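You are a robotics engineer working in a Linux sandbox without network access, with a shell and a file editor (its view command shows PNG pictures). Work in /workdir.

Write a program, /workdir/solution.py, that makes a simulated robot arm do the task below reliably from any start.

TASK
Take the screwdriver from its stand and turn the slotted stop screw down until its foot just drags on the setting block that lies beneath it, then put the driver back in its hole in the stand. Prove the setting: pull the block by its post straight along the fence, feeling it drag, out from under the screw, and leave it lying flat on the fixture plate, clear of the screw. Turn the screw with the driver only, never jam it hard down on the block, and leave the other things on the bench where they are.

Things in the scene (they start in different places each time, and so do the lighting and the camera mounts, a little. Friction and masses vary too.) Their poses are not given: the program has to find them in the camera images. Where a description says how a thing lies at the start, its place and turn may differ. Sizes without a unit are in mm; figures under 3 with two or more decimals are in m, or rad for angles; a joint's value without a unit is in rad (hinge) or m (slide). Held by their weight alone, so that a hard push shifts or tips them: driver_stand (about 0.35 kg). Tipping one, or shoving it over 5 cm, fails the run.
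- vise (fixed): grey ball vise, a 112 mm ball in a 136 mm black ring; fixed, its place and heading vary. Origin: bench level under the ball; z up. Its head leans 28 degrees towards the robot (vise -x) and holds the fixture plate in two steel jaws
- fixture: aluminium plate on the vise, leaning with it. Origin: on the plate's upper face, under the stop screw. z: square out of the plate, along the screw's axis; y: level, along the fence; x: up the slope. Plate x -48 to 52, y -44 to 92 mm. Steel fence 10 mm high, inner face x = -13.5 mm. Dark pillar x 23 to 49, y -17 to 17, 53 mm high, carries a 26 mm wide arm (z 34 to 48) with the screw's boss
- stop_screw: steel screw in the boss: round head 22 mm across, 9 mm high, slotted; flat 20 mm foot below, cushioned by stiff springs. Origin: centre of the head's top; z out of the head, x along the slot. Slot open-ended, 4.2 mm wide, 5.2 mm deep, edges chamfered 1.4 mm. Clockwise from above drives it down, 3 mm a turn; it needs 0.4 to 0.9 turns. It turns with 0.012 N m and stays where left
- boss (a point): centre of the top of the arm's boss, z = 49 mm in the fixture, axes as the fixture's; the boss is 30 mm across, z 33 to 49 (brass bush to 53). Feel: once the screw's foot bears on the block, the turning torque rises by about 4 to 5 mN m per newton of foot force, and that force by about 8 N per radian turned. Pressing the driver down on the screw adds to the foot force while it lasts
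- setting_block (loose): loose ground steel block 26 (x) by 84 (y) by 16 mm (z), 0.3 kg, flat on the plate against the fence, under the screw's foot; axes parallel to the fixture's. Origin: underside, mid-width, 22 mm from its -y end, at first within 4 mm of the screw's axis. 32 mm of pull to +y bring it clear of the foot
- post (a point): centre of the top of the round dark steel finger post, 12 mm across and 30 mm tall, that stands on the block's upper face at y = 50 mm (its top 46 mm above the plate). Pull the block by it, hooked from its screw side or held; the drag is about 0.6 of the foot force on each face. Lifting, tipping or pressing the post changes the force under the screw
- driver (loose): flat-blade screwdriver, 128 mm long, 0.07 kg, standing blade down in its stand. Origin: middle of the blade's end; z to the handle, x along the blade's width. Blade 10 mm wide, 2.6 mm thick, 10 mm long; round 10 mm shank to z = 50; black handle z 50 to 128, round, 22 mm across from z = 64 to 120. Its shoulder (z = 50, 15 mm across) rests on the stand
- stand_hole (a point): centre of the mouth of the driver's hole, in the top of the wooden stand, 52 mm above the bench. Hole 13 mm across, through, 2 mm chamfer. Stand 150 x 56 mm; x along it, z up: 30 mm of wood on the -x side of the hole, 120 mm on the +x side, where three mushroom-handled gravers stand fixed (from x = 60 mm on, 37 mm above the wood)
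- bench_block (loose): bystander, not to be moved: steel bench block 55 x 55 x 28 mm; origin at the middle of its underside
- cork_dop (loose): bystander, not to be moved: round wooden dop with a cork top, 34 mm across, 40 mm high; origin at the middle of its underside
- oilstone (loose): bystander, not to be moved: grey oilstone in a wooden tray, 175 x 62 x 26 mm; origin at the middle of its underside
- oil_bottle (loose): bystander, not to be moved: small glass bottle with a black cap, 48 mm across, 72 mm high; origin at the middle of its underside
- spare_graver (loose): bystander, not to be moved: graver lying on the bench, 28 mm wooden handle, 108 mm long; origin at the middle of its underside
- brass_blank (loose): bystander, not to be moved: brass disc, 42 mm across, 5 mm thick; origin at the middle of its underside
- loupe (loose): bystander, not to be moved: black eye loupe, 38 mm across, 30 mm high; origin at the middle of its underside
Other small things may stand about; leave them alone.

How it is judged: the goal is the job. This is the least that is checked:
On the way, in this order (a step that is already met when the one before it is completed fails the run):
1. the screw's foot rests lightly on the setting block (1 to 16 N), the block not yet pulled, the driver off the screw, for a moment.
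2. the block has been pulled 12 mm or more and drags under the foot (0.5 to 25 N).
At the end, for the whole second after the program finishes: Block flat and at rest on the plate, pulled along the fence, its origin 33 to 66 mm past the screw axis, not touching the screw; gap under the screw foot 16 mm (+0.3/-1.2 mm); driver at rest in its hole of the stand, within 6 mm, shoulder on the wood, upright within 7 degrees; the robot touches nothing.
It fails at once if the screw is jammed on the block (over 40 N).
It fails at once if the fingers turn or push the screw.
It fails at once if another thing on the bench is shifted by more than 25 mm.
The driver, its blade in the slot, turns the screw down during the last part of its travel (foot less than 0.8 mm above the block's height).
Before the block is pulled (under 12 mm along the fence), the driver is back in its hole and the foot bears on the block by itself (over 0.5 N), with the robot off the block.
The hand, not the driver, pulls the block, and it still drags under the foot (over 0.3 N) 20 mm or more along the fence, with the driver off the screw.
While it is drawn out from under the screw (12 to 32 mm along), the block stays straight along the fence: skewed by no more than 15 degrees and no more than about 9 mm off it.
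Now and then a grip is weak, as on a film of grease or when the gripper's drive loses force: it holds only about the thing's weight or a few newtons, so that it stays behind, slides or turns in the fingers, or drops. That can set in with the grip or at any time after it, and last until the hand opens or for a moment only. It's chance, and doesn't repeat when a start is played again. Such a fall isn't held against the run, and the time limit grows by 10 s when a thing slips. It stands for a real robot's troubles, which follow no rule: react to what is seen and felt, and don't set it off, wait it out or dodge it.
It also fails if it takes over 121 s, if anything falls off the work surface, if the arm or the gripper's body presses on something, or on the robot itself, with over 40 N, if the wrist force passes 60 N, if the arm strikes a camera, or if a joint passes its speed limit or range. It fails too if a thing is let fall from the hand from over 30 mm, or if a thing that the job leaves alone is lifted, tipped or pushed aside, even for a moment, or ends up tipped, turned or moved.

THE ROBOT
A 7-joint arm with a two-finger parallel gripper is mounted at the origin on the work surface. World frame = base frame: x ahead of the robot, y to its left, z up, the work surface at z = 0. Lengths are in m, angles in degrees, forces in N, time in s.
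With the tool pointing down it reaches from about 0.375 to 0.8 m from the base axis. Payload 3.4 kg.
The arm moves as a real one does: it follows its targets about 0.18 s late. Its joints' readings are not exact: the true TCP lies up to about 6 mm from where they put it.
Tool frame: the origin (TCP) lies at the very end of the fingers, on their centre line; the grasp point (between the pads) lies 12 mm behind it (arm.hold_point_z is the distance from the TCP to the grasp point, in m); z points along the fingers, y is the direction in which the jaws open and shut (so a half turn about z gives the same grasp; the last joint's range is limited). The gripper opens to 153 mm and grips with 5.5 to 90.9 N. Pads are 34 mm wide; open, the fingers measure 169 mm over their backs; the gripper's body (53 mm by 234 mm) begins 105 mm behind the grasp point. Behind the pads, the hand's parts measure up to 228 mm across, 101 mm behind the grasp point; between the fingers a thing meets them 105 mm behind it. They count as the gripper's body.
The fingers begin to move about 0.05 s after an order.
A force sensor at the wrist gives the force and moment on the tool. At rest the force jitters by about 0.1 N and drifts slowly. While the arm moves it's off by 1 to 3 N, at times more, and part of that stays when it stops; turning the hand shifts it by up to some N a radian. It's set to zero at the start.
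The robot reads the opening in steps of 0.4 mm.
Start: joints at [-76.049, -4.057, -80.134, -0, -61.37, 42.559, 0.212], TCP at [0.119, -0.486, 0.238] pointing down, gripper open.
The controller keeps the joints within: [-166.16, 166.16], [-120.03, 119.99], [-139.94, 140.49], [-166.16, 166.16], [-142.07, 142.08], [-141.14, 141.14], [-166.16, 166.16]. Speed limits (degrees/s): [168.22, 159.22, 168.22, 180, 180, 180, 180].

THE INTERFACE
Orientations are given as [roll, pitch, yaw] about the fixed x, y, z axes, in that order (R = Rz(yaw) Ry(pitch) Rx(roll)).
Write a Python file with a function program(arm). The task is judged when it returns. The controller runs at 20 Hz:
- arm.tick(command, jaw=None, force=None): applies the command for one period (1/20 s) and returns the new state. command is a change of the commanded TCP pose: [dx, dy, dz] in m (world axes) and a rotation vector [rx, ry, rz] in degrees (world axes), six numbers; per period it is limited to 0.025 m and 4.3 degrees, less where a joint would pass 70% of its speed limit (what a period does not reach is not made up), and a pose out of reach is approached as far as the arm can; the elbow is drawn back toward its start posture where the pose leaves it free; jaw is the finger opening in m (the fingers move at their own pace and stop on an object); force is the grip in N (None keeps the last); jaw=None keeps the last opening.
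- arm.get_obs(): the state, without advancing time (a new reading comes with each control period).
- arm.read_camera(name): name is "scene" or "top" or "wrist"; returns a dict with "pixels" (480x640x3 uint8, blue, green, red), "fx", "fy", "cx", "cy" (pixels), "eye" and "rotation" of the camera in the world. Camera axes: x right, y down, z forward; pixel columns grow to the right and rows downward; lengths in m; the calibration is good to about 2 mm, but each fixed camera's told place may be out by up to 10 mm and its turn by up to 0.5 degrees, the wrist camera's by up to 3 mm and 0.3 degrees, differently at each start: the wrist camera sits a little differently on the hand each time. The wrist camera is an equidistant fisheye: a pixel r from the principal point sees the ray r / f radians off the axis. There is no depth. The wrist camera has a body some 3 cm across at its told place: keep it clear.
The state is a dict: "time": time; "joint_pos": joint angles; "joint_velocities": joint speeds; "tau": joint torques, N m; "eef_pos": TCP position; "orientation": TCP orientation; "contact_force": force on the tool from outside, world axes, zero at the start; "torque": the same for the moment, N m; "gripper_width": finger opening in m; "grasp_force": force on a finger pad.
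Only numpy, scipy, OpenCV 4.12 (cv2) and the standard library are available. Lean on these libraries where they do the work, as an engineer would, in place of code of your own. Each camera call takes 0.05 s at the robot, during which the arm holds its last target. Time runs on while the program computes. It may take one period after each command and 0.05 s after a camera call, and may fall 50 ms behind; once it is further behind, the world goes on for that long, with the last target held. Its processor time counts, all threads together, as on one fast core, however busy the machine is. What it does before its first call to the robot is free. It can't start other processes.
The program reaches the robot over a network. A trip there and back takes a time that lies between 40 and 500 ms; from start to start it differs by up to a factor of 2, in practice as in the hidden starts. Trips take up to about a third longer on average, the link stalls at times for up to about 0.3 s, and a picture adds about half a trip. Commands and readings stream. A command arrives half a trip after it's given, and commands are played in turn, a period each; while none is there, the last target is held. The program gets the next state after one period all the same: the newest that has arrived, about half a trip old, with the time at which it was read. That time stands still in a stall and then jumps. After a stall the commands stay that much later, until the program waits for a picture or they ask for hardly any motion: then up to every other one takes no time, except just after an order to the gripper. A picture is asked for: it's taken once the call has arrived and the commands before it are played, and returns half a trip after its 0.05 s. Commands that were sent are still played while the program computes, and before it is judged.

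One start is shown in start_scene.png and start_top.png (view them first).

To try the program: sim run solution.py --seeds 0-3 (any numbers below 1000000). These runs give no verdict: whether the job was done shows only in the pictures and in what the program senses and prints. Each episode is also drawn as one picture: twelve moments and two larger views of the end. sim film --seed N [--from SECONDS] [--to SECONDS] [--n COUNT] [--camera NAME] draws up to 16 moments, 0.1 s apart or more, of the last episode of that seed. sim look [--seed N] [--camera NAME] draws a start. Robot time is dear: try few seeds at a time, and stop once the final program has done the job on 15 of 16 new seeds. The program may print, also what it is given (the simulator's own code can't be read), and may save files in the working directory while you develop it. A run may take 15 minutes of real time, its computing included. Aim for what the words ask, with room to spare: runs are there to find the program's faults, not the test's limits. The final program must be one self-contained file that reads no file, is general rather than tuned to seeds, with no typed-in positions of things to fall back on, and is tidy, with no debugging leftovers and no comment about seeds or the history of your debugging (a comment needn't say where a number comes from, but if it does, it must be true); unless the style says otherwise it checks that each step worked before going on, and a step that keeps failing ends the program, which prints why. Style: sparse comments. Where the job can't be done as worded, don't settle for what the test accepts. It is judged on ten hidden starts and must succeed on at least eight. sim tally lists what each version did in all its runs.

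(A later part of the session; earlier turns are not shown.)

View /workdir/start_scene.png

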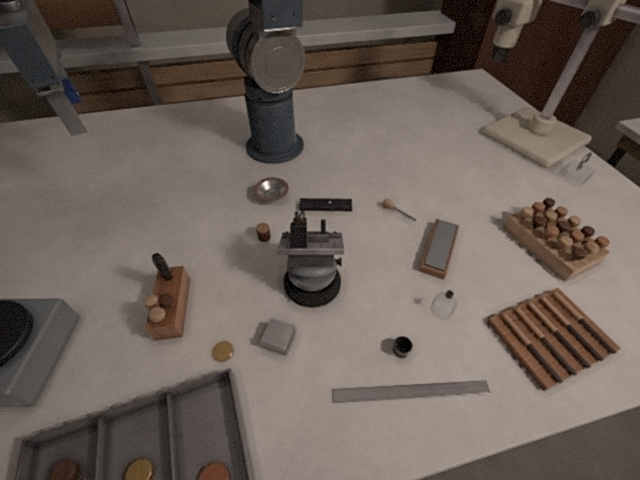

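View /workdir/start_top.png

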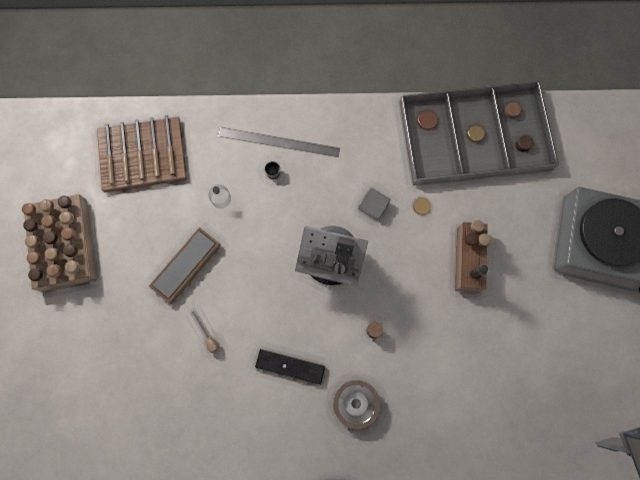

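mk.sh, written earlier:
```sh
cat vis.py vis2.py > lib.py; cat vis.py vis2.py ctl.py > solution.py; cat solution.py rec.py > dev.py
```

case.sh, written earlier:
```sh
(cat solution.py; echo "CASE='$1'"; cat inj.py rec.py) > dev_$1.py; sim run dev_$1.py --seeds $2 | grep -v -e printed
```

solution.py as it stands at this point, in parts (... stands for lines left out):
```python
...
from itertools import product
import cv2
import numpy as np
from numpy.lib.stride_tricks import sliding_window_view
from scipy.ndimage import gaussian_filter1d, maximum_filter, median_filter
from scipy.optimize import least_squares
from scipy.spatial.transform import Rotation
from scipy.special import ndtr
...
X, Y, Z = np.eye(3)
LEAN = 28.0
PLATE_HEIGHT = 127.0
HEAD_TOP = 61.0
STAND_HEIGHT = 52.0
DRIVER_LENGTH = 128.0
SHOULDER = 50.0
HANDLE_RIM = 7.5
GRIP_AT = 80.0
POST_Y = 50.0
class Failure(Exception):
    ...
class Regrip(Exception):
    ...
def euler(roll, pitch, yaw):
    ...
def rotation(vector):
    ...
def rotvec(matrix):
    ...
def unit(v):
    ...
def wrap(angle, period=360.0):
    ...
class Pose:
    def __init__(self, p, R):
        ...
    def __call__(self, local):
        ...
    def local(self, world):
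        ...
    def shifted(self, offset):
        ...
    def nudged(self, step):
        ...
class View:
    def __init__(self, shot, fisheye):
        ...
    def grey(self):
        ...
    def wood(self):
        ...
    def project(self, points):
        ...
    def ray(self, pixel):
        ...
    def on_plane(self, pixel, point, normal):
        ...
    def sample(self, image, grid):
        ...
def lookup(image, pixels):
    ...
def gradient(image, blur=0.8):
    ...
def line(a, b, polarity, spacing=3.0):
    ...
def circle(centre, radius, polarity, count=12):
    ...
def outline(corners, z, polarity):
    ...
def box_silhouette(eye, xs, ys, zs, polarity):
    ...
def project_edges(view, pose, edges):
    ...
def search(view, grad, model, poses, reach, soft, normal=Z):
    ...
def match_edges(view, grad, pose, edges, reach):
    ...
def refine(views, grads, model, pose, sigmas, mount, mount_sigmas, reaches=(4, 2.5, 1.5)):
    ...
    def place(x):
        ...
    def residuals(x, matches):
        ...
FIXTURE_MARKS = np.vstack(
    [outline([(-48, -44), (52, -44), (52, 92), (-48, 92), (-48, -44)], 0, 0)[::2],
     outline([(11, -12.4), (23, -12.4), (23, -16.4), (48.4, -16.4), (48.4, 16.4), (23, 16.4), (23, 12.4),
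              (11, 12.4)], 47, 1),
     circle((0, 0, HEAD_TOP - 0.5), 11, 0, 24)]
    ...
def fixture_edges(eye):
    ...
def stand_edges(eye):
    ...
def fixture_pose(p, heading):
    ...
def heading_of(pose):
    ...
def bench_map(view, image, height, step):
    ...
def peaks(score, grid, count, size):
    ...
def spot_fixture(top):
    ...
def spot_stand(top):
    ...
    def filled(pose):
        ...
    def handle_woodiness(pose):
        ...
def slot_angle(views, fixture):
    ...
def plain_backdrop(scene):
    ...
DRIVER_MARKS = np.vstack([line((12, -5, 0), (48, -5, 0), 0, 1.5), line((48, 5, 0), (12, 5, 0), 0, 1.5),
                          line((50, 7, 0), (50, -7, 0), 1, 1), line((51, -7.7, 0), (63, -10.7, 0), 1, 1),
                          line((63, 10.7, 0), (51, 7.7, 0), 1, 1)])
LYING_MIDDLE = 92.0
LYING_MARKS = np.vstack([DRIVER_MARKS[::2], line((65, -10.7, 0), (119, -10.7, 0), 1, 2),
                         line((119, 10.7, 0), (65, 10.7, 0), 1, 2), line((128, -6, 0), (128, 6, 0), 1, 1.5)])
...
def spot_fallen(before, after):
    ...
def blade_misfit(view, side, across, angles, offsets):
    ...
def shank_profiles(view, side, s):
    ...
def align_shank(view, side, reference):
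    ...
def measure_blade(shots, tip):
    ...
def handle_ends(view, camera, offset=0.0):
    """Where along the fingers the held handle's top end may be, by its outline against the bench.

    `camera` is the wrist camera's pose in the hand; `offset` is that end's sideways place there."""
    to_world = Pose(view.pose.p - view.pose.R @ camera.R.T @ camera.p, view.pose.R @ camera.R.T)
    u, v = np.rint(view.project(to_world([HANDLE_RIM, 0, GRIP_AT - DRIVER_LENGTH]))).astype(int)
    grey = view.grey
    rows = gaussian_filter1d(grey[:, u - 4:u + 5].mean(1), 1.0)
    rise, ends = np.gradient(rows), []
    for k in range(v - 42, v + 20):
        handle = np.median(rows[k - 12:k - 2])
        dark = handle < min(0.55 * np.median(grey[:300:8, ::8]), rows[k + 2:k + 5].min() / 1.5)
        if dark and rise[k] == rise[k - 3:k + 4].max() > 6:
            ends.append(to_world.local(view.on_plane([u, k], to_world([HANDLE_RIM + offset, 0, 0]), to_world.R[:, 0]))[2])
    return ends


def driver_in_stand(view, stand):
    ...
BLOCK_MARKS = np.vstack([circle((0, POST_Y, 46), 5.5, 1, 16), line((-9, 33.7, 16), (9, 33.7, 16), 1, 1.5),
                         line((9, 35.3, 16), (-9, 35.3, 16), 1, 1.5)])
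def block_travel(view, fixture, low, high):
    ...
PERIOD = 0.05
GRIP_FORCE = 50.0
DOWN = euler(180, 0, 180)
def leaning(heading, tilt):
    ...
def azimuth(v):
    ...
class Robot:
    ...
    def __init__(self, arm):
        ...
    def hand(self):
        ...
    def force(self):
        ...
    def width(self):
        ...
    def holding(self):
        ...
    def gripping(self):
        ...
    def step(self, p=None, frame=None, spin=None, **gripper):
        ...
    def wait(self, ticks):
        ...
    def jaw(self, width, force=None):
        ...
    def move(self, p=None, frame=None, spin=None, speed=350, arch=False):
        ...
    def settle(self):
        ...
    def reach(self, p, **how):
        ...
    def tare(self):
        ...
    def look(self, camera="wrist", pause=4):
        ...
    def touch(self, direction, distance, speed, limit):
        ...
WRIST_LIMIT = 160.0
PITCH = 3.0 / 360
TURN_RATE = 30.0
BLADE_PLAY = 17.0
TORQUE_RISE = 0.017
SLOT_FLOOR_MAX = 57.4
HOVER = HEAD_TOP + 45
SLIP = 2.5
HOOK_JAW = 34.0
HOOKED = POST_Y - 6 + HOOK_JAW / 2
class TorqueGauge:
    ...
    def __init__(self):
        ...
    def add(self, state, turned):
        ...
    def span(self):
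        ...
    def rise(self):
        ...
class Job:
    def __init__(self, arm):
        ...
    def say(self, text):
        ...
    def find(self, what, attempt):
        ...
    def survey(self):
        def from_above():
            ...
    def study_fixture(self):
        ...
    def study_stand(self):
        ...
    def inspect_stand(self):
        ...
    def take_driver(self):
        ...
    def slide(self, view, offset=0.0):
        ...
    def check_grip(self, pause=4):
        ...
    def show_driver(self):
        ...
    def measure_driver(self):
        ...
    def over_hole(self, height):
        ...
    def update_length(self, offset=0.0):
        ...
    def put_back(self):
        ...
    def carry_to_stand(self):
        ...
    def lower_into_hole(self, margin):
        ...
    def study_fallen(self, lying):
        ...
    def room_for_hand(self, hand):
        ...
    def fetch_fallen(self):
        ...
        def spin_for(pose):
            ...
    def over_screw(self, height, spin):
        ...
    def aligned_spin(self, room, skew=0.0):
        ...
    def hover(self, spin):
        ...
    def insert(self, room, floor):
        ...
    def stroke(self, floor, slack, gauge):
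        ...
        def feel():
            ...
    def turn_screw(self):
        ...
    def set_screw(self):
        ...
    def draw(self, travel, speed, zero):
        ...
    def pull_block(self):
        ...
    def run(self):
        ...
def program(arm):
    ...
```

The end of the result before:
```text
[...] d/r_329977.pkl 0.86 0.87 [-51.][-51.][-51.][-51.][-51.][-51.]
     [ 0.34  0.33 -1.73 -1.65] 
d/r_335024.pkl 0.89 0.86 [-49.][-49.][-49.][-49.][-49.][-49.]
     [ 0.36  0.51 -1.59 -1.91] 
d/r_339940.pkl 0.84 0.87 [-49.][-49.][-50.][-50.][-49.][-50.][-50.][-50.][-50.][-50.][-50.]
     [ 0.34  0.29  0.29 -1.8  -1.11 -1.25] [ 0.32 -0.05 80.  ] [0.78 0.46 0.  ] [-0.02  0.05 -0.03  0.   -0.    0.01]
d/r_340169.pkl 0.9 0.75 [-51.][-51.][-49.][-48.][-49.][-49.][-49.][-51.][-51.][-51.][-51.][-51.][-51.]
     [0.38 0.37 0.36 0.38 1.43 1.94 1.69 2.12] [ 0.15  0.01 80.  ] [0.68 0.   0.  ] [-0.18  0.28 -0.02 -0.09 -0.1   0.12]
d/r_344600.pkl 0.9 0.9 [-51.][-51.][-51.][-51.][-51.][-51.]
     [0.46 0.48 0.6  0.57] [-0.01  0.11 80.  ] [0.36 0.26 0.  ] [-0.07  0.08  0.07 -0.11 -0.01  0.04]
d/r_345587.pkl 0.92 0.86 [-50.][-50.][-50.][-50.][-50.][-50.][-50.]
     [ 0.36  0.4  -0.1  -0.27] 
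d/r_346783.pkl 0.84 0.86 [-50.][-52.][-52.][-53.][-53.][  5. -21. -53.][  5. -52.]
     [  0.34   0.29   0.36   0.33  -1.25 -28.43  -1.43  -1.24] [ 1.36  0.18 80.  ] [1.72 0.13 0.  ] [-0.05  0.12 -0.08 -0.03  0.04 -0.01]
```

```bash
cd /workdir; sed -i 's/for k in range(v - 42, v + 20):/for k in range(v - 35, v + 20):/' vis2.py; sh mk.sh; sed -n '/the arm$/,$p' solution.py; awk 'length>120' solution.py; wc -l solution.py
```

```bash
cd /workdir; sh case.sh drop120 3; sh case.sh drop225 15
```

```text
# ---------------------------------------------------------------- the arm

PERIOD = 0.05
GRIP_FORCE = 50.0
DOWN = euler(180, 0, 180)


def leaning(heading, tilt):
    """The hand's frame with the fingers swung from straight down towards a heading."""
    return rotation(tilt * np.cross(-Z, euler(0, 0, heading)[:, 0])) @ DOWN


def azimuth(v):
    return np.degrees(np.arctan2(v[1], v[0]))


class Robot:
    """The arm's target is a place, a mounting frame and a spin about the fingers' axis (clockwise)."""

    def __init__(self, arm):
        self.arm = arm
        self.state = arm.get_obs()
        self.mount = np.zeros(6)
        self.watch_grip = False
        self.frame, self.spin = DOWN, rotvec(DOWN.T @ self.hand.R)[2]
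        self.p, self.R = self.hand.p, self.hand.R

    @property
    def hand(self):
        return Pose(np.asarray(self.state["eef_pos"]) * 1e3, euler(*self.state["orientation"]))

    @property
    def force(self):
        return np.asarray(self.state["contact_force"])

    @property
    def width(self):
        return self.state["gripper_width"] * 1e3

    @property
    def holding(self):
        return self.width > 12

    @property
    def gripping(self):
        return self.state["grasp_force"] > GRIP_FORCE / 2 and 19 < self.width < 25

    def step(self, p=None, frame=None, spin=None, **gripper):
        p = self.p if p is None else p
        self.frame = self.frame if frame is None else frame
        self.spin = self.spin if spin is None else spin
        R = self.frame @ rotation(self.spin * Z)
        self.state = self.arm.tick(np.r_[(p - self.p) / 1e3, rotvec(R @ self.R.T)], **gripper)
        self.p, self.R = p, R
        if self.watch_grip and not self.gripping:
            raise Regrip("the grip has gone weak")

    def wait(self, ticks):
        for _ in range(ticks):
            self.step()

    def jaw(self, width, force=None):
        self.step(jaw=width / 1e3, force=force)

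    def move(self, p=None, frame=None, spin=None, speed=350, arch=False):
        p0, frame0, spin0 = self.p, self.frame, self.spin
        shift = np.zeros(3) if p is None else p - p0
        tilt = np.zeros(3) if frame is None else rotvec(frame0.T @ frame)
        turn = 0 if spin is None else spin - spin0
        arc = 0.2 * np.linalg.norm(shift[:2]) if arch else 0.0
        length = np.linalg.norm(shift) + arc
        angle = np.hypot(np.linalg.norm(tilt[:2]), tilt[2] + turn)
        cruise = int(max(length / speed, angle / 78) / PERIOD) + 1
        ramp = int(np.clip(max(np.sqrt(length) / 2, np.sqrt(angle) / 2), 2, 9))
        rate = np.convolve(np.ones(cruise), np.ones(ramp))
        for s in np.cumsum(rate) / rate.sum():
            self.step(p0 + s * shift + arc * np.sin(np.pi * s) * Z, frame0 @ rotation(s * tilt), spin0 + s * turn)

    def settle(self):
        """Wait for the arm to stop, and take the pose it has reached as the target."""
        still = 0
        for tick in range(40):
            before = self.state["time"]
            self.step()
            if self.state["time"] > before:
                still = still + 1 if np.abs(self.state["joint_velocities"]).max() < 2 else 0
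            if tick >= 6 and still >= 2:
                break
        self.p, self.R = self.hand.p, self.hand.R

    def reach(self, p, **how):
        """Move, and make up what the arm has fallen short."""
        self.move(p, **how)
        self.settle()
        self.move(p, speed=50)

    def tare(self):
        forces = []
        for _ in range(3):
            self.step()
            forces.append(self.force)
        return np.mean(forces, axis=0)

    def look(self, camera="wrist", pause=4):
        self.wait(pause)
        view = View(self.arm.read_camera(camera), camera == "wrist")
        self.state = self.arm.get_obs()
        if camera == "wrist":
            view.pose = view.told.nudged(self.mount)
        return view

    def touch(self, direction, distance, speed, limit):
        """Advance until the force against the motion passes `limit`.

        Returns the hand's pose there, or None if nothing was met."""
        zero, start = self.tare(), self.p
        for tick in range(int(distance / speed / PERIOD) + 11):
            self.step(start + direction * min((tick + 1) * speed * PERIOD, distance))
            if (zero - self.force) @ direction > limit:
                contact = self.hand
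                self.step(self.p + direction * ((self.hand.p - self.p) @ direction - 0.5))
                return contact
        return None


# ---------------------------------------------------------------- the job

WRIST_LIMIT = 160.0
PITCH = 3.0 / 360
TURN_RATE = 30.0
BLADE_PLAY = 17.0
TORQUE_RISE = 0.017
SLOT_FLOOR_MAX = 57.4
HOVER = HEAD_TOP + 45
SLIP = 2.5
HOOK_JAW = 34.0
HOOKED = POST_Y - 6 + HOOK_JAW / 2


class TorqueGauge:
    """How far the last joint's torque has risen over its level with the screw running free."""

    def __init__(self):
        self.rows, self.time, self.steady = [], None, 0

    def add(self, state, turned):
        if state["time"] != self.time:
            self.time = state["time"]
            self.steady = self.steady + 1 if abs(state["joint_velocities"][6] / TURN_RATE - 1) < 0.1 else 0
            if self.steady > 2:
                q = np.radians(state["joint_pos"][6])
                self.rows.append([turned, state["tau"][6], 1, np.cos(q), np.sin(q)])

    @property
    def span(self):
        return self.rows[-1][0] - self.rows[0][0] if self.rows else 0.0

    @property
    def rise(self):
        if len(self.rows) < 40:
            return 0.0
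        rows = np.array(self.rows)
        free, recent = rows[rows[:, 0] < max(rows[-1, 0] - 70, rows[24, 0])], rows[-14:]
        basis = free[:, 2:]
        level = np.linalg.solve(basis.T @ basis + np.diag([0, 8, 8]), basis.T @ free[:, 1])
        return np.sort(recent[:, 1] - recent[:, 2:] @ level)[1:-1].mean()


class Job:
    def __init__(self, arm):
        self.robot = Robot(arm)
        self.home = self.robot.p, self.robot.frame, self.robot.spin
        self.turned = 0.0
        self.screw_set = False

    def say(self, text):
        print(f"{self.robot.state['time']:5.1f} s: {text}")

    def find(self, what, attempt):
        for _ in range(3):
            found = attempt()
            if found is not None:
                return found
        raise Failure(f"cannot make out {what}")

    # ---- looking round

    def survey(self):
        def from_above():
            self.top = self.robot.look("top", 0)
            (fixture_score, fixture), (stand_score, stand) = spot_fixture(self.top), spot_stand(self.top)
            return (fixture, stand) if fixture_score > 0.5 and stand_score > 0.4 else None

        self.fixture, self.stand = self.find("the fixture and the stand", from_above)
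        scene = self.robot.look("scene", 0)
        self.showcase = scene.pose.p + 300 * plain_backdrop(scene)
        self.fixture, self.slot = self.find("the screw", self.study_fixture)

    def study_fixture(self):
        """Views from three sides fix both the fixture and the wrist camera's seat on the hand."""
        robot, fixture, views, grads = self.robot, self.fixture, [], []
        for spin in (90, 0, -90):
            robot.move(fixture([0, 0, HEAD_TOP + 65]), fixture.R @ DOWN, spin, speed=280)
            views.append(robot.look(pause=6))
            grads.append(gradient(views[-1].grey))
            if len(views) == 1:
                turns = [fixture_pose(fixture.p, heading_of(fixture) + h) for h in range(-6, 7, 2)]
                rough = search(views[0], grads[0], fixture_edges, turns, 32, 6)[1]
                fixture = refine(views, grads, fixture_edges, rough, [8, 8, 8, 0, 0, 3], robot.mount, np.zeros(6),
                                 (6, 3))[0]
        fixture, mount, share = refine(views, grads, fixture_edges, fixture, [8, 8, 8, 0.6, 0.6, 3],
                                       robot.mount, [2, 2, 2, 0.2, 0.2, 0.2], (7, 4, 2.5, 1.5))
        slot, clarity = slot_angle(views, fixture)
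        if share < 0.55 or clarity < 0.4:
            return None
        robot.mount = mount
        self.wrist_offset = robot.state["joint_pos"][6] - rotvec(robot.frame.T @ robot.hand.R)[2]
        return fixture, slot

    def study_stand(self):
        view = self.robot.look(pause=6)
        grad = gradient(view.wood, 1.0)
        turns = [self.stand.nudged([0, 0, 0, 0, 0, h]) for h in range(-8, 9, 2)]
        rough = search(view, grad, stand_edges, turns, 32, 3)[1]
        stand, _, share = refine([view], [grad], stand_edges, rough, [8, 8, 5, 0, 0, 3], self.robot.mount, np.zeros(6))
        return (stand, driver_in_stand(view, stand)) if share > 0.5 else None

    def inspect_stand(self):
        """Go over the stand with the hand empty; True if the driver is in it."""
        self.robot.jaw(70)
        self.robot.move(self.stand([0, 0, 105]), DOWN, -heading_of(self.stand), arch=True)
        self.stand, present = self.find("the stand", self.study_stand)
        return present

    # ---- the driver

    def take_driver(self):
        robot = self.robot
        robot.jaw(36)
        robot.move(self.stand([0, 0, 90]), DOWN, -heading_of(self.stand))
        robot.settle()
        robot.move(self.stand([0, 0, GRIP_AT - SHOULDER]), speed=120)
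        robot.settle()
        robot.jaw(0, GRIP_FORCE)
        view = robot.look(pause=10)
        hand = robot.hand
        self.camera = Pose(hand.local(view.pose.p), hand.R.T @ view.pose.R)
        self.tip = hand.local(self.stand([0, 0, -SHOULDER]))
        self.grip_length, self.upright = self.tip[2], (robot.frame, robot.spin)
        nominal = self.grip_length - DRIVER_LENGTH
        self.seat = min(handle_ends(view, self.camera), key=lambda z: abs(z - nominal), default=nominal)
        robot.watch_grip = True
        robot.move(self.stand([0, 0, GRIP_AT + 15]), speed=150)
        self.check_grip()

    def slide(self, view, offset=0.0):
        """How far the driver has slid out of the fingers since it was taken."""
        return min((end - self.seat for end in handle_ends(view, self.camera, offset)), key=abs, default=0.0)

    def check_grip(self, pause=4):
        view = self.robot.look(pause=pause)
        if abs(self.slide(view)) > SLIP:
            raise Regrip(f"the driver has slid {self.slide(view):.0f} mm in the fingers")
        return view

    def show_driver(self):
        """Turn the driver before the scene camera, which sees the blade that the wrist camera cannot."""
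        robot = self.robot
        frame = euler(0, -45, azimuth(self.showcase)) @ DOWN
        shots = []
        for spin in (25, -5, -35, -65, -95, -125):
            robot.move(self.showcase - frame[:, 2] * self.tip[2], frame, spin)
            shots.append((robot.look("scene", 4 if shots else 9), robot.hand))
            if not robot.holding:
                return None
        return measure_blade(shots, self.tip * Z)

    def measure_driver(self):
        found = self.show_driver()
        if found is None:
            raise Regrip("the blade is not where it should be")
        self.tip, _, self.blade = found
        self.say(f"blade at {self.blade:.0f} degrees, {np.hypot(*self.tip[:2]):.1f} mm off the fingers' axis")

    def over_hole(self, height):
        """The hand's place that puts the upright driver's end `height` above the mouth of the hole."""
        frame, spin = self.upright
        return self.stand([0, 0, height]) - frame @ rotation(spin * Z) @ self.tip

    def update_length(self, offset=0.0):
        self.tip[2] = self.grip_length + self.slide(self.robot.look(pause=2), offset)

    def put_back(self):
        robot = self.robot
        robot.watch_grip = False
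        blade_end = Pose(robot.p, robot.R)(self.tip)
        at_stand = np.linalg.norm((blade_end - self.stand.p)[:2]) < 5
        if at_stand:
            robot.settle()
        elif np.linalg.norm(blade_end - self.fixture([0, 0, HEAD_TOP])) < 30:
            robot.move(robot.p + 40 * self.fixture.R[:, 2], speed=80)
        self.update_length()
        if not at_stand:
            self.carry_to_stand()
        if robot.holding:
            self.lower_into_hole(4 + min(abs(self.tip[2] - self.grip_length), 4))
            at_stand = True
        for _ in range(2):
            if at_stand and self.inspect_stand():
                return
            self.say("the driver has fallen")
            at_stand = self.fetch_fallen()
        if not (at_stand and self.inspect_stand()):
            raise Failure("the driver could not be got back into its stand")

    def carry_to_stand(self):
        """A driver that has moved in the fingers is measured again before it is aimed at the hole."""
        robot, known, offset = self.robot, self.grip_length, 0.0
        for _ in range(3):
            found = self.show_driver() if robot.holding and abs(self.tip[2] - known) > SLIP else None
            if not robot.holding:
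                return
            if found is not None:
                self.tip, top, _ = found
                offset, spin = top[0], self.upright[1]
                lean = np.degrees(np.cross(self.tip - top, Z) / DRIVER_LENGTH)
                self.upright = DOWN @ rotation(rotation(spin * Z) @ lean), spin
                self.update_length(offset)
            known = self.tip[2]
            robot.move(self.over_hole(30), *self.upright, arch=True)
            self.update_length(offset)
            if abs(self.tip[2] - known) <= SLIP:
                return

    def lower_into_hole(self, margin):
        """Feel the driver into the hole and let go; its length is known to within `margin`."""
        robot = self.robot
        across = robot.R[:, 1]
        along = np.cross(across, Z)
        if self.stand.local(robot.hand(self.tip))[2] > -margin:
            for a, b in ((0, 0), (4, 0), (-4, 0), (0, 4), (0, -4), (8, 0), (-8, 0)):
                robot.reach(self.over_hole(margin) + a * along + b * across, speed=100)
                if robot.touch(-Z, 2 * margin + 2, 7, 3) is None:
                    break
                robot.move(np.r_[robot.p[:2], self.over_hole(margin)[2]])
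            else:
                raise Failure("the driver does not go into its hole")
        if self.stand.local(robot.hand(self.tip))[2] > margin - SHOULDER:
            # With a light grip the handle slides in the pads should its shoulder land early.
            robot.jaw(0, 12)
            robot.move(np.r_[robot.p[:2], self.over_hole(margin - SHOULDER)[2]], speed=80)
            robot.settle()
            robot.touch(-Z, 2 * margin, 6, 2.5)
        robot.jaw(45)
        for _ in range(20):
            if robot.width < 30:
                robot.step()

    # ---- a fallen driver

    def study_fallen(self, lying):
        view = self.robot.look(pause=6)
        grad = gradient(view.grey)
        turns = [lying.nudged([0, 0, 0, 0, 0, h]) for h in range(-24, 25, 3)]
        score, rough = search(view, grad, lambda eye: LYING_MARKS, turns, 32, 5)
        if score < 0.5:
            return None
        return refine([view], [grad], lambda eye: LYING_MARKS, rough, [3, 3, 0, 0, 0, 3], self.robot.mount, np.zeros(6),
                      (2.5, 1.5))[0]

    def room_for_hand(self, hand):
        """Whether the arm can reach this pose with the hand clear of the vise and the stand."""
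        wrist = hand([0, 0, -380])
        if np.hypot(*wrist[:2]) < 330 or np.linalg.norm(wrist - 308 * Z) > 850:
            return False
        parts = [((-17, 17), (-28, 28), range(0, -121, -15)), ((-30, 30), range(-120, 121, 30), (-115, -160, -210)),
                 ((-95,), (0,), (-195,))]
        points = hand([point for part in parts for point in product(*part)])
        boxes = ((self.fixture, (-70, -56, -60), (75, 104, 70)), (self.stand, (-35, -33, -60), (125, 33, 42)))
        in_box = any(np.all((pose.local(points) > low) & (pose.local(points) < high), axis=1).any()
                     for pose, low, high in boxes)
        from_ball = np.linalg.norm(points - self.fixture([0, 24, -70]), axis=1)
        return not in_box and from_ball.min() > 80

    def fetch_fallen(self):
        """Take the lying driver with the hand leaning, so that leaning the other way stands it up.

        Returns whether it was brought to the stand."""
        robot = self.robot
        robot.jaw(80)
        robot.move(*self.home, arch=True)
        lying = self.find("the fallen driver", lambda: spot_fallen(self.top, robot.look("top", 8)))

        def spin_for(pose):
            return np.clip(wrap(azimuth(pose.p) - azimuth(-pose.R[:, 0])), -158, 158) - azimuth(pose.p)

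        robot.move(np.r_[lying.p[:2], 230], DOWN, spin_for(lying), arch=True)
        lying = self.find("the fallen driver", lambda: self.study_fallen(lying))
        spin = spin_for(lying)
        to_tip = euler(0, 0, -spin)[:, 0]
        for tilt in (40, 25, 10):
            frame, corner = leaning(-spin, tilt), 17 * np.sin(np.radians(tilt))
            grasp = Pose(np.r_[lying.p[:2], corner] + 7 * to_tip, frame @ rotation(spin * Z))
            if self.room_for_hand(grasp):
                break
        else:
            raise Failure("the driver lies where the hand cannot get at it")
        robot.jaw(42)
        robot.move(grasp.p + 110 * Z, frame, spin)
        robot.reach(grasp.p + 8 * Z, speed=120)
        bench = robot.touch(-Z, 16, 4, 3)
        if bench is None:
            raise Failure("the bench is not felt beside the driver")
        robot.move(np.r_[grasp.p[:2], bench.p[2] + 1.5])
        robot.jaw(0, GRIP_FORCE)
        robot.settle()
        robot.wait(4)
        self.tip = robot.hand.local(np.r_[lying.p[:2], bench.p[2] - corner + 11] + LYING_MIDDLE * to_tip) * [1, 0, 1]
        robot.move(np.r_[robot.p[:2], 220], speed=250)
        heading = azimuth(self.stand.p) + 60
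        self.upright = leaning(heading, 90 - tilt), 180 - heading
        if robot.holding:
            robot.move(self.over_hole(45), *self.upright, arch=True)
            robot.settle()
        if not robot.holding:
            return False
        self.stand = (self.study_stand() or (self.stand,))[0]
        self.lower_into_hole(7)
        robot.move(robot.p + 75 * Z)
        return True

    # ---- the screw

    def over_screw(self, height, spin):
        """The hand's place that puts the blade's end on the screw's axis, `height` above the plate."""
        return self.fixture([0, 0, height]) - self.fixture.R @ DOWN @ rotation(spin * Z) @ self.tip

    def aligned_spin(self, room, skew=0.0):
        """The most wound-back spin that lines the blade up with the slot and leaves `room` to go back."""
        first = room - WRIST_LIMIT - self.wrist_offset
        return first + (skew - self.slot - self.blade - first) % 180

    def hover(self, spin):
        """Hold the driver over the screw and read the slot; returns how far it is behind the reckoning."""
        self.robot.move(self.over_screw(HOVER, spin), self.fixture.R @ DOWN, spin)
        seen, clarity = slot_angle([self.check_grip(6)], self.fixture)
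        behind = wrap(seen - self.slot, 180) if clarity > 0.5 else 0.0
        self.slot += behind
        self.turned -= behind
        return behind

    def insert(self, room, floor):
        """Put the blade into the slot, feeling for its floor unless that is known; returns the floor's height."""
        robot, down = self.robot, -self.fixture.R[:, 2]
        start = HEAD_TOP + 2.5 if floor is None else floor + 7.5
        for skew in (0, 25, -25, 55, -55, 90):
            spin = self.aligned_spin(room, skew)
            robot.reach(self.over_screw(start, spin), spin=spin, speed=100)
            contact = robot.touch(down, 14 if floor is None else 6.5, 3.5, 4)
            if contact is None and floor is None:
                raise Regrip("the blade meets nothing")
            height = floor if contact is None else self.fixture.local(contact(self.tip))[2]
            if height < (SLOT_FLOOR_MAX - self.turned * PITCH / 2 if floor is None else floor + 1.5):
                self.blade -= skew
                robot.move(self.over_screw(height + 1, spin))
                return height
            self.say(f"the blade has stopped at {height:.1f} mm, short of the slot's floor")
            robot.move(self.over_screw(start, spin))
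            self.check_grip()
        raise Regrip("the blade does not go into the slot")

    def stroke(self, floor, slack, gauge):
        """Turn clockwise until the torque has risen or the wrist is at its end; returns the new floor."""
        robot = self.robot
        first, turned, rate = robot.spin, self.turned, 0.0
        slot = self.slot + turned

        def feel():
            driven = robot.state["joint_pos"][6] - self.wrist_offset - first - slack
            if driven > 3:
                gauge.add(robot.state, turned + driven)
            self.screw_set |= gauge.rise > TORQUE_RISE

        while robot.spin + self.wrist_offset < WRIST_LIMIT and not self.screw_set:
            if gauge.span > 440:
                raise Regrip("the screw has gone round without the torque rising")
            rate = min(rate + 0.5, TURN_RATE * PERIOD)
            spin = robot.spin + rate
            self.turned = turned + max(spin - first - slack, 0)
            self.slot = slot - self.turned
            robot.step(self.over_screw(floor + 1 - (self.turned - turned) * PITCH, spin), spin=spin)
            feel()
        for _ in range(8):
            robot.step()
            feel()
        self.say(f"screw turned {self.turned:.0f} degrees, torque up by {gauge.rise * 1e3:.0f} mN m")
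        return floor - (self.turned - turned) * PITCH

    def turn_screw(self):
        robot, gauge, floor = self.robot, TorqueGauge(), None
        # A screw turned before may already bear: back it off, so that the gauge learns the free torque.
        back = float(np.clip(self.turned - 30, 0, 140))
        self.hover(self.aligned_spin(back))
        for _ in range(4):
            floor = self.insert(back, floor)
            slack = BLADE_PLAY
            if back > BLADE_PLAY:
                undone = back - BLADE_PLAY
                floor += undone * PITCH
                robot.move(self.over_screw(floor + 1, robot.spin - back), spin=robot.spin - back)
                self.turned, self.slot, slack = self.turned - undone, self.slot + undone, 2 * BLADE_PLAY
            back = 0.0
            floor = self.stroke(floor, slack, gauge)
            robot.move(spin=robot.spin - 8)
            if self.screw_set:
                return
            robot.move(self.over_screw(HEAD_TOP + 12, robot.spin), speed=80)
            behind = self.hover(self.aligned_spin(0))
            if abs(behind) > 32:
                raise Regrip("the screw has not followed the hand")
            self.blade -= behind
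        raise Regrip("the foot does not come to bear")

    def set_screw(self):
        self.screw_set = False
        for _ in range(4):
            try:
                self.take_driver()
                self.measure_driver()
                self.turn_screw()
            except Regrip as trouble:
                self.say(f"{trouble}; putting the driver back")
            self.put_back()
            if self.screw_set:
                return
        raise Failure("the screw could not be set in four tries")

    # ---- the block

    def draw(self, travel, speed, zero):
        """Push the post until the block is `travel` along the fence; returns rows of travel and drag."""
        robot, along = self.robot, self.fixture.R[:, 1]
        start, rows = robot.p, []
        distance = HOOKED + travel - self.fixture.local(start)[1]
        for tick in range(int(distance / speed / PERIOD) + 9):
            robot.step(start + along * min((tick + 1) * speed * PERIOD, distance))
            rows.append([self.fixture.local(robot.hand.p)[1] - HOOKED, (zero - robot.force) @ along])
        return median_filter(rows, (3, 1))

    def pull_block(self):
        """Hook the post and try the drag over a few mm; if it is right, draw the block out."""
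        robot, fixture = self.robot, self.fixture
        robot.jaw(HOOK_JAW)
        robot.move(fixture([0, POST_Y, 85]), fixture.R @ DOWN, 0, arch=True)
        robot.settle()
        start = self.find("the block", lambda: block_travel(robot.look(pause=0), fixture, -4, 8))
        robot.move(fixture([0, HOOKED + start - 6, 24]), speed=80)
        robot.settle()
        zero = robot.tare()
        drag = self.draw(start + 4, 12, zero)[:, 1].max()
        self.say(f"the block drags with {drag:.1f} N")
        felt = self.draw(47, 18, zero) if 2.5 < drag < 16 else None
        robot.move(robot.p - 4 * fixture.R[:, 1])
        robot.move(robot.p + 61 * fixture.R[:, 2], speed=100)
        if felt is None:
            return False
        under, clear = np.interp([22, 42], *felt.T)
        travel = self.find("the block", lambda: block_travel(robot.look(), fixture, 0, 68))
        self.say(f"drag {under:.1f} N at 22 mm and {clear:.1f} N at 42 mm; the block lies {travel:.0f} mm along the fence")
        if under < clear + 1 or not 36 < travel < 63:
            raise Failure("the pull has not proved the setting")
        return True

    def run(self):
        self.survey()
        for _ in range(2):
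            if not self.inspect_stand():
                raise Failure("the driver is not in its stand")
            self.set_screw()
            if self.pull_block():
                self.say("done")
                return
        raise Failure("the drag on the block is still wrong")


def program(arm):
    job = Job(arm)
    try:
        job.run()
    except Failure as failure:
        job.say(f"giving up: {failure}")
            ends.append(to_world.local(view.on_plane([u, k], to_world([HANDLE_RIM + offset, 0, 0]), to_world.R[:, 0]))[2])
        self.say(f"drag {under:.1f} N at 22 mm and {clear:.1f} N at 42 mm; the block lies {travel:.0f} mm along the fence")
1025 solution.py
```

```text
seed 3: stopped at 121.01 s: out of time (121.01 s, 1.77 s of it while the program computed)
  peaks (forces smoothed over 0.04 s; joint_speed as a share of its limit): {'wrist_N': 18.46, 'joint_speed': 0.54}
     22.5 s: the grip has gone weak; putting the driver back
     55.2 s: blade at -14 degrees, 2.1 mm off the fingers' axis
     68.1 s: screw turned 143 degrees, torque up by 19 mN m
     88.8 s: the block drags with 0.8 N
    104.3 s: blade at -14 degrees, 2.2 mm off the fingers' axis
    d/r_335024.pkl
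seed 3 drawn, picture: /workdir/pics/film_57_3.png
1 run
seed 15: ran (120.67 s, 2.16 s of it while the program computed)
  peaks (forces smoothed over 0.04 s; joint_speed as a share of its limit): {'wrist_N': 16.85, 'joint_speed': 0.6}
     23.5 s: blade at 26 degrees, 1.5 mm off the fingers' axis
     28.9 s: the grip has gone weak; putting the driver back
     71.1 s: blade at 26 degrees, 0.8 mm off the fingers' axis
     85.3 s: screw turned 193 degrees, torque up by -3 mN m
     98.5 s: screw turned 323 degrees, torque up by 20 mN m
    114.8 s: the block drags with 6.8 N
    119.2 s: drag 6.4 N at 22 mm and 1.1 N at 42 mm; the block lies 47 mm along the fence
    119.2 s: done
    d/r_319215.pkl
seed 15 drawn, picture: /workdir/pics/film_58_15.png
1 run
```

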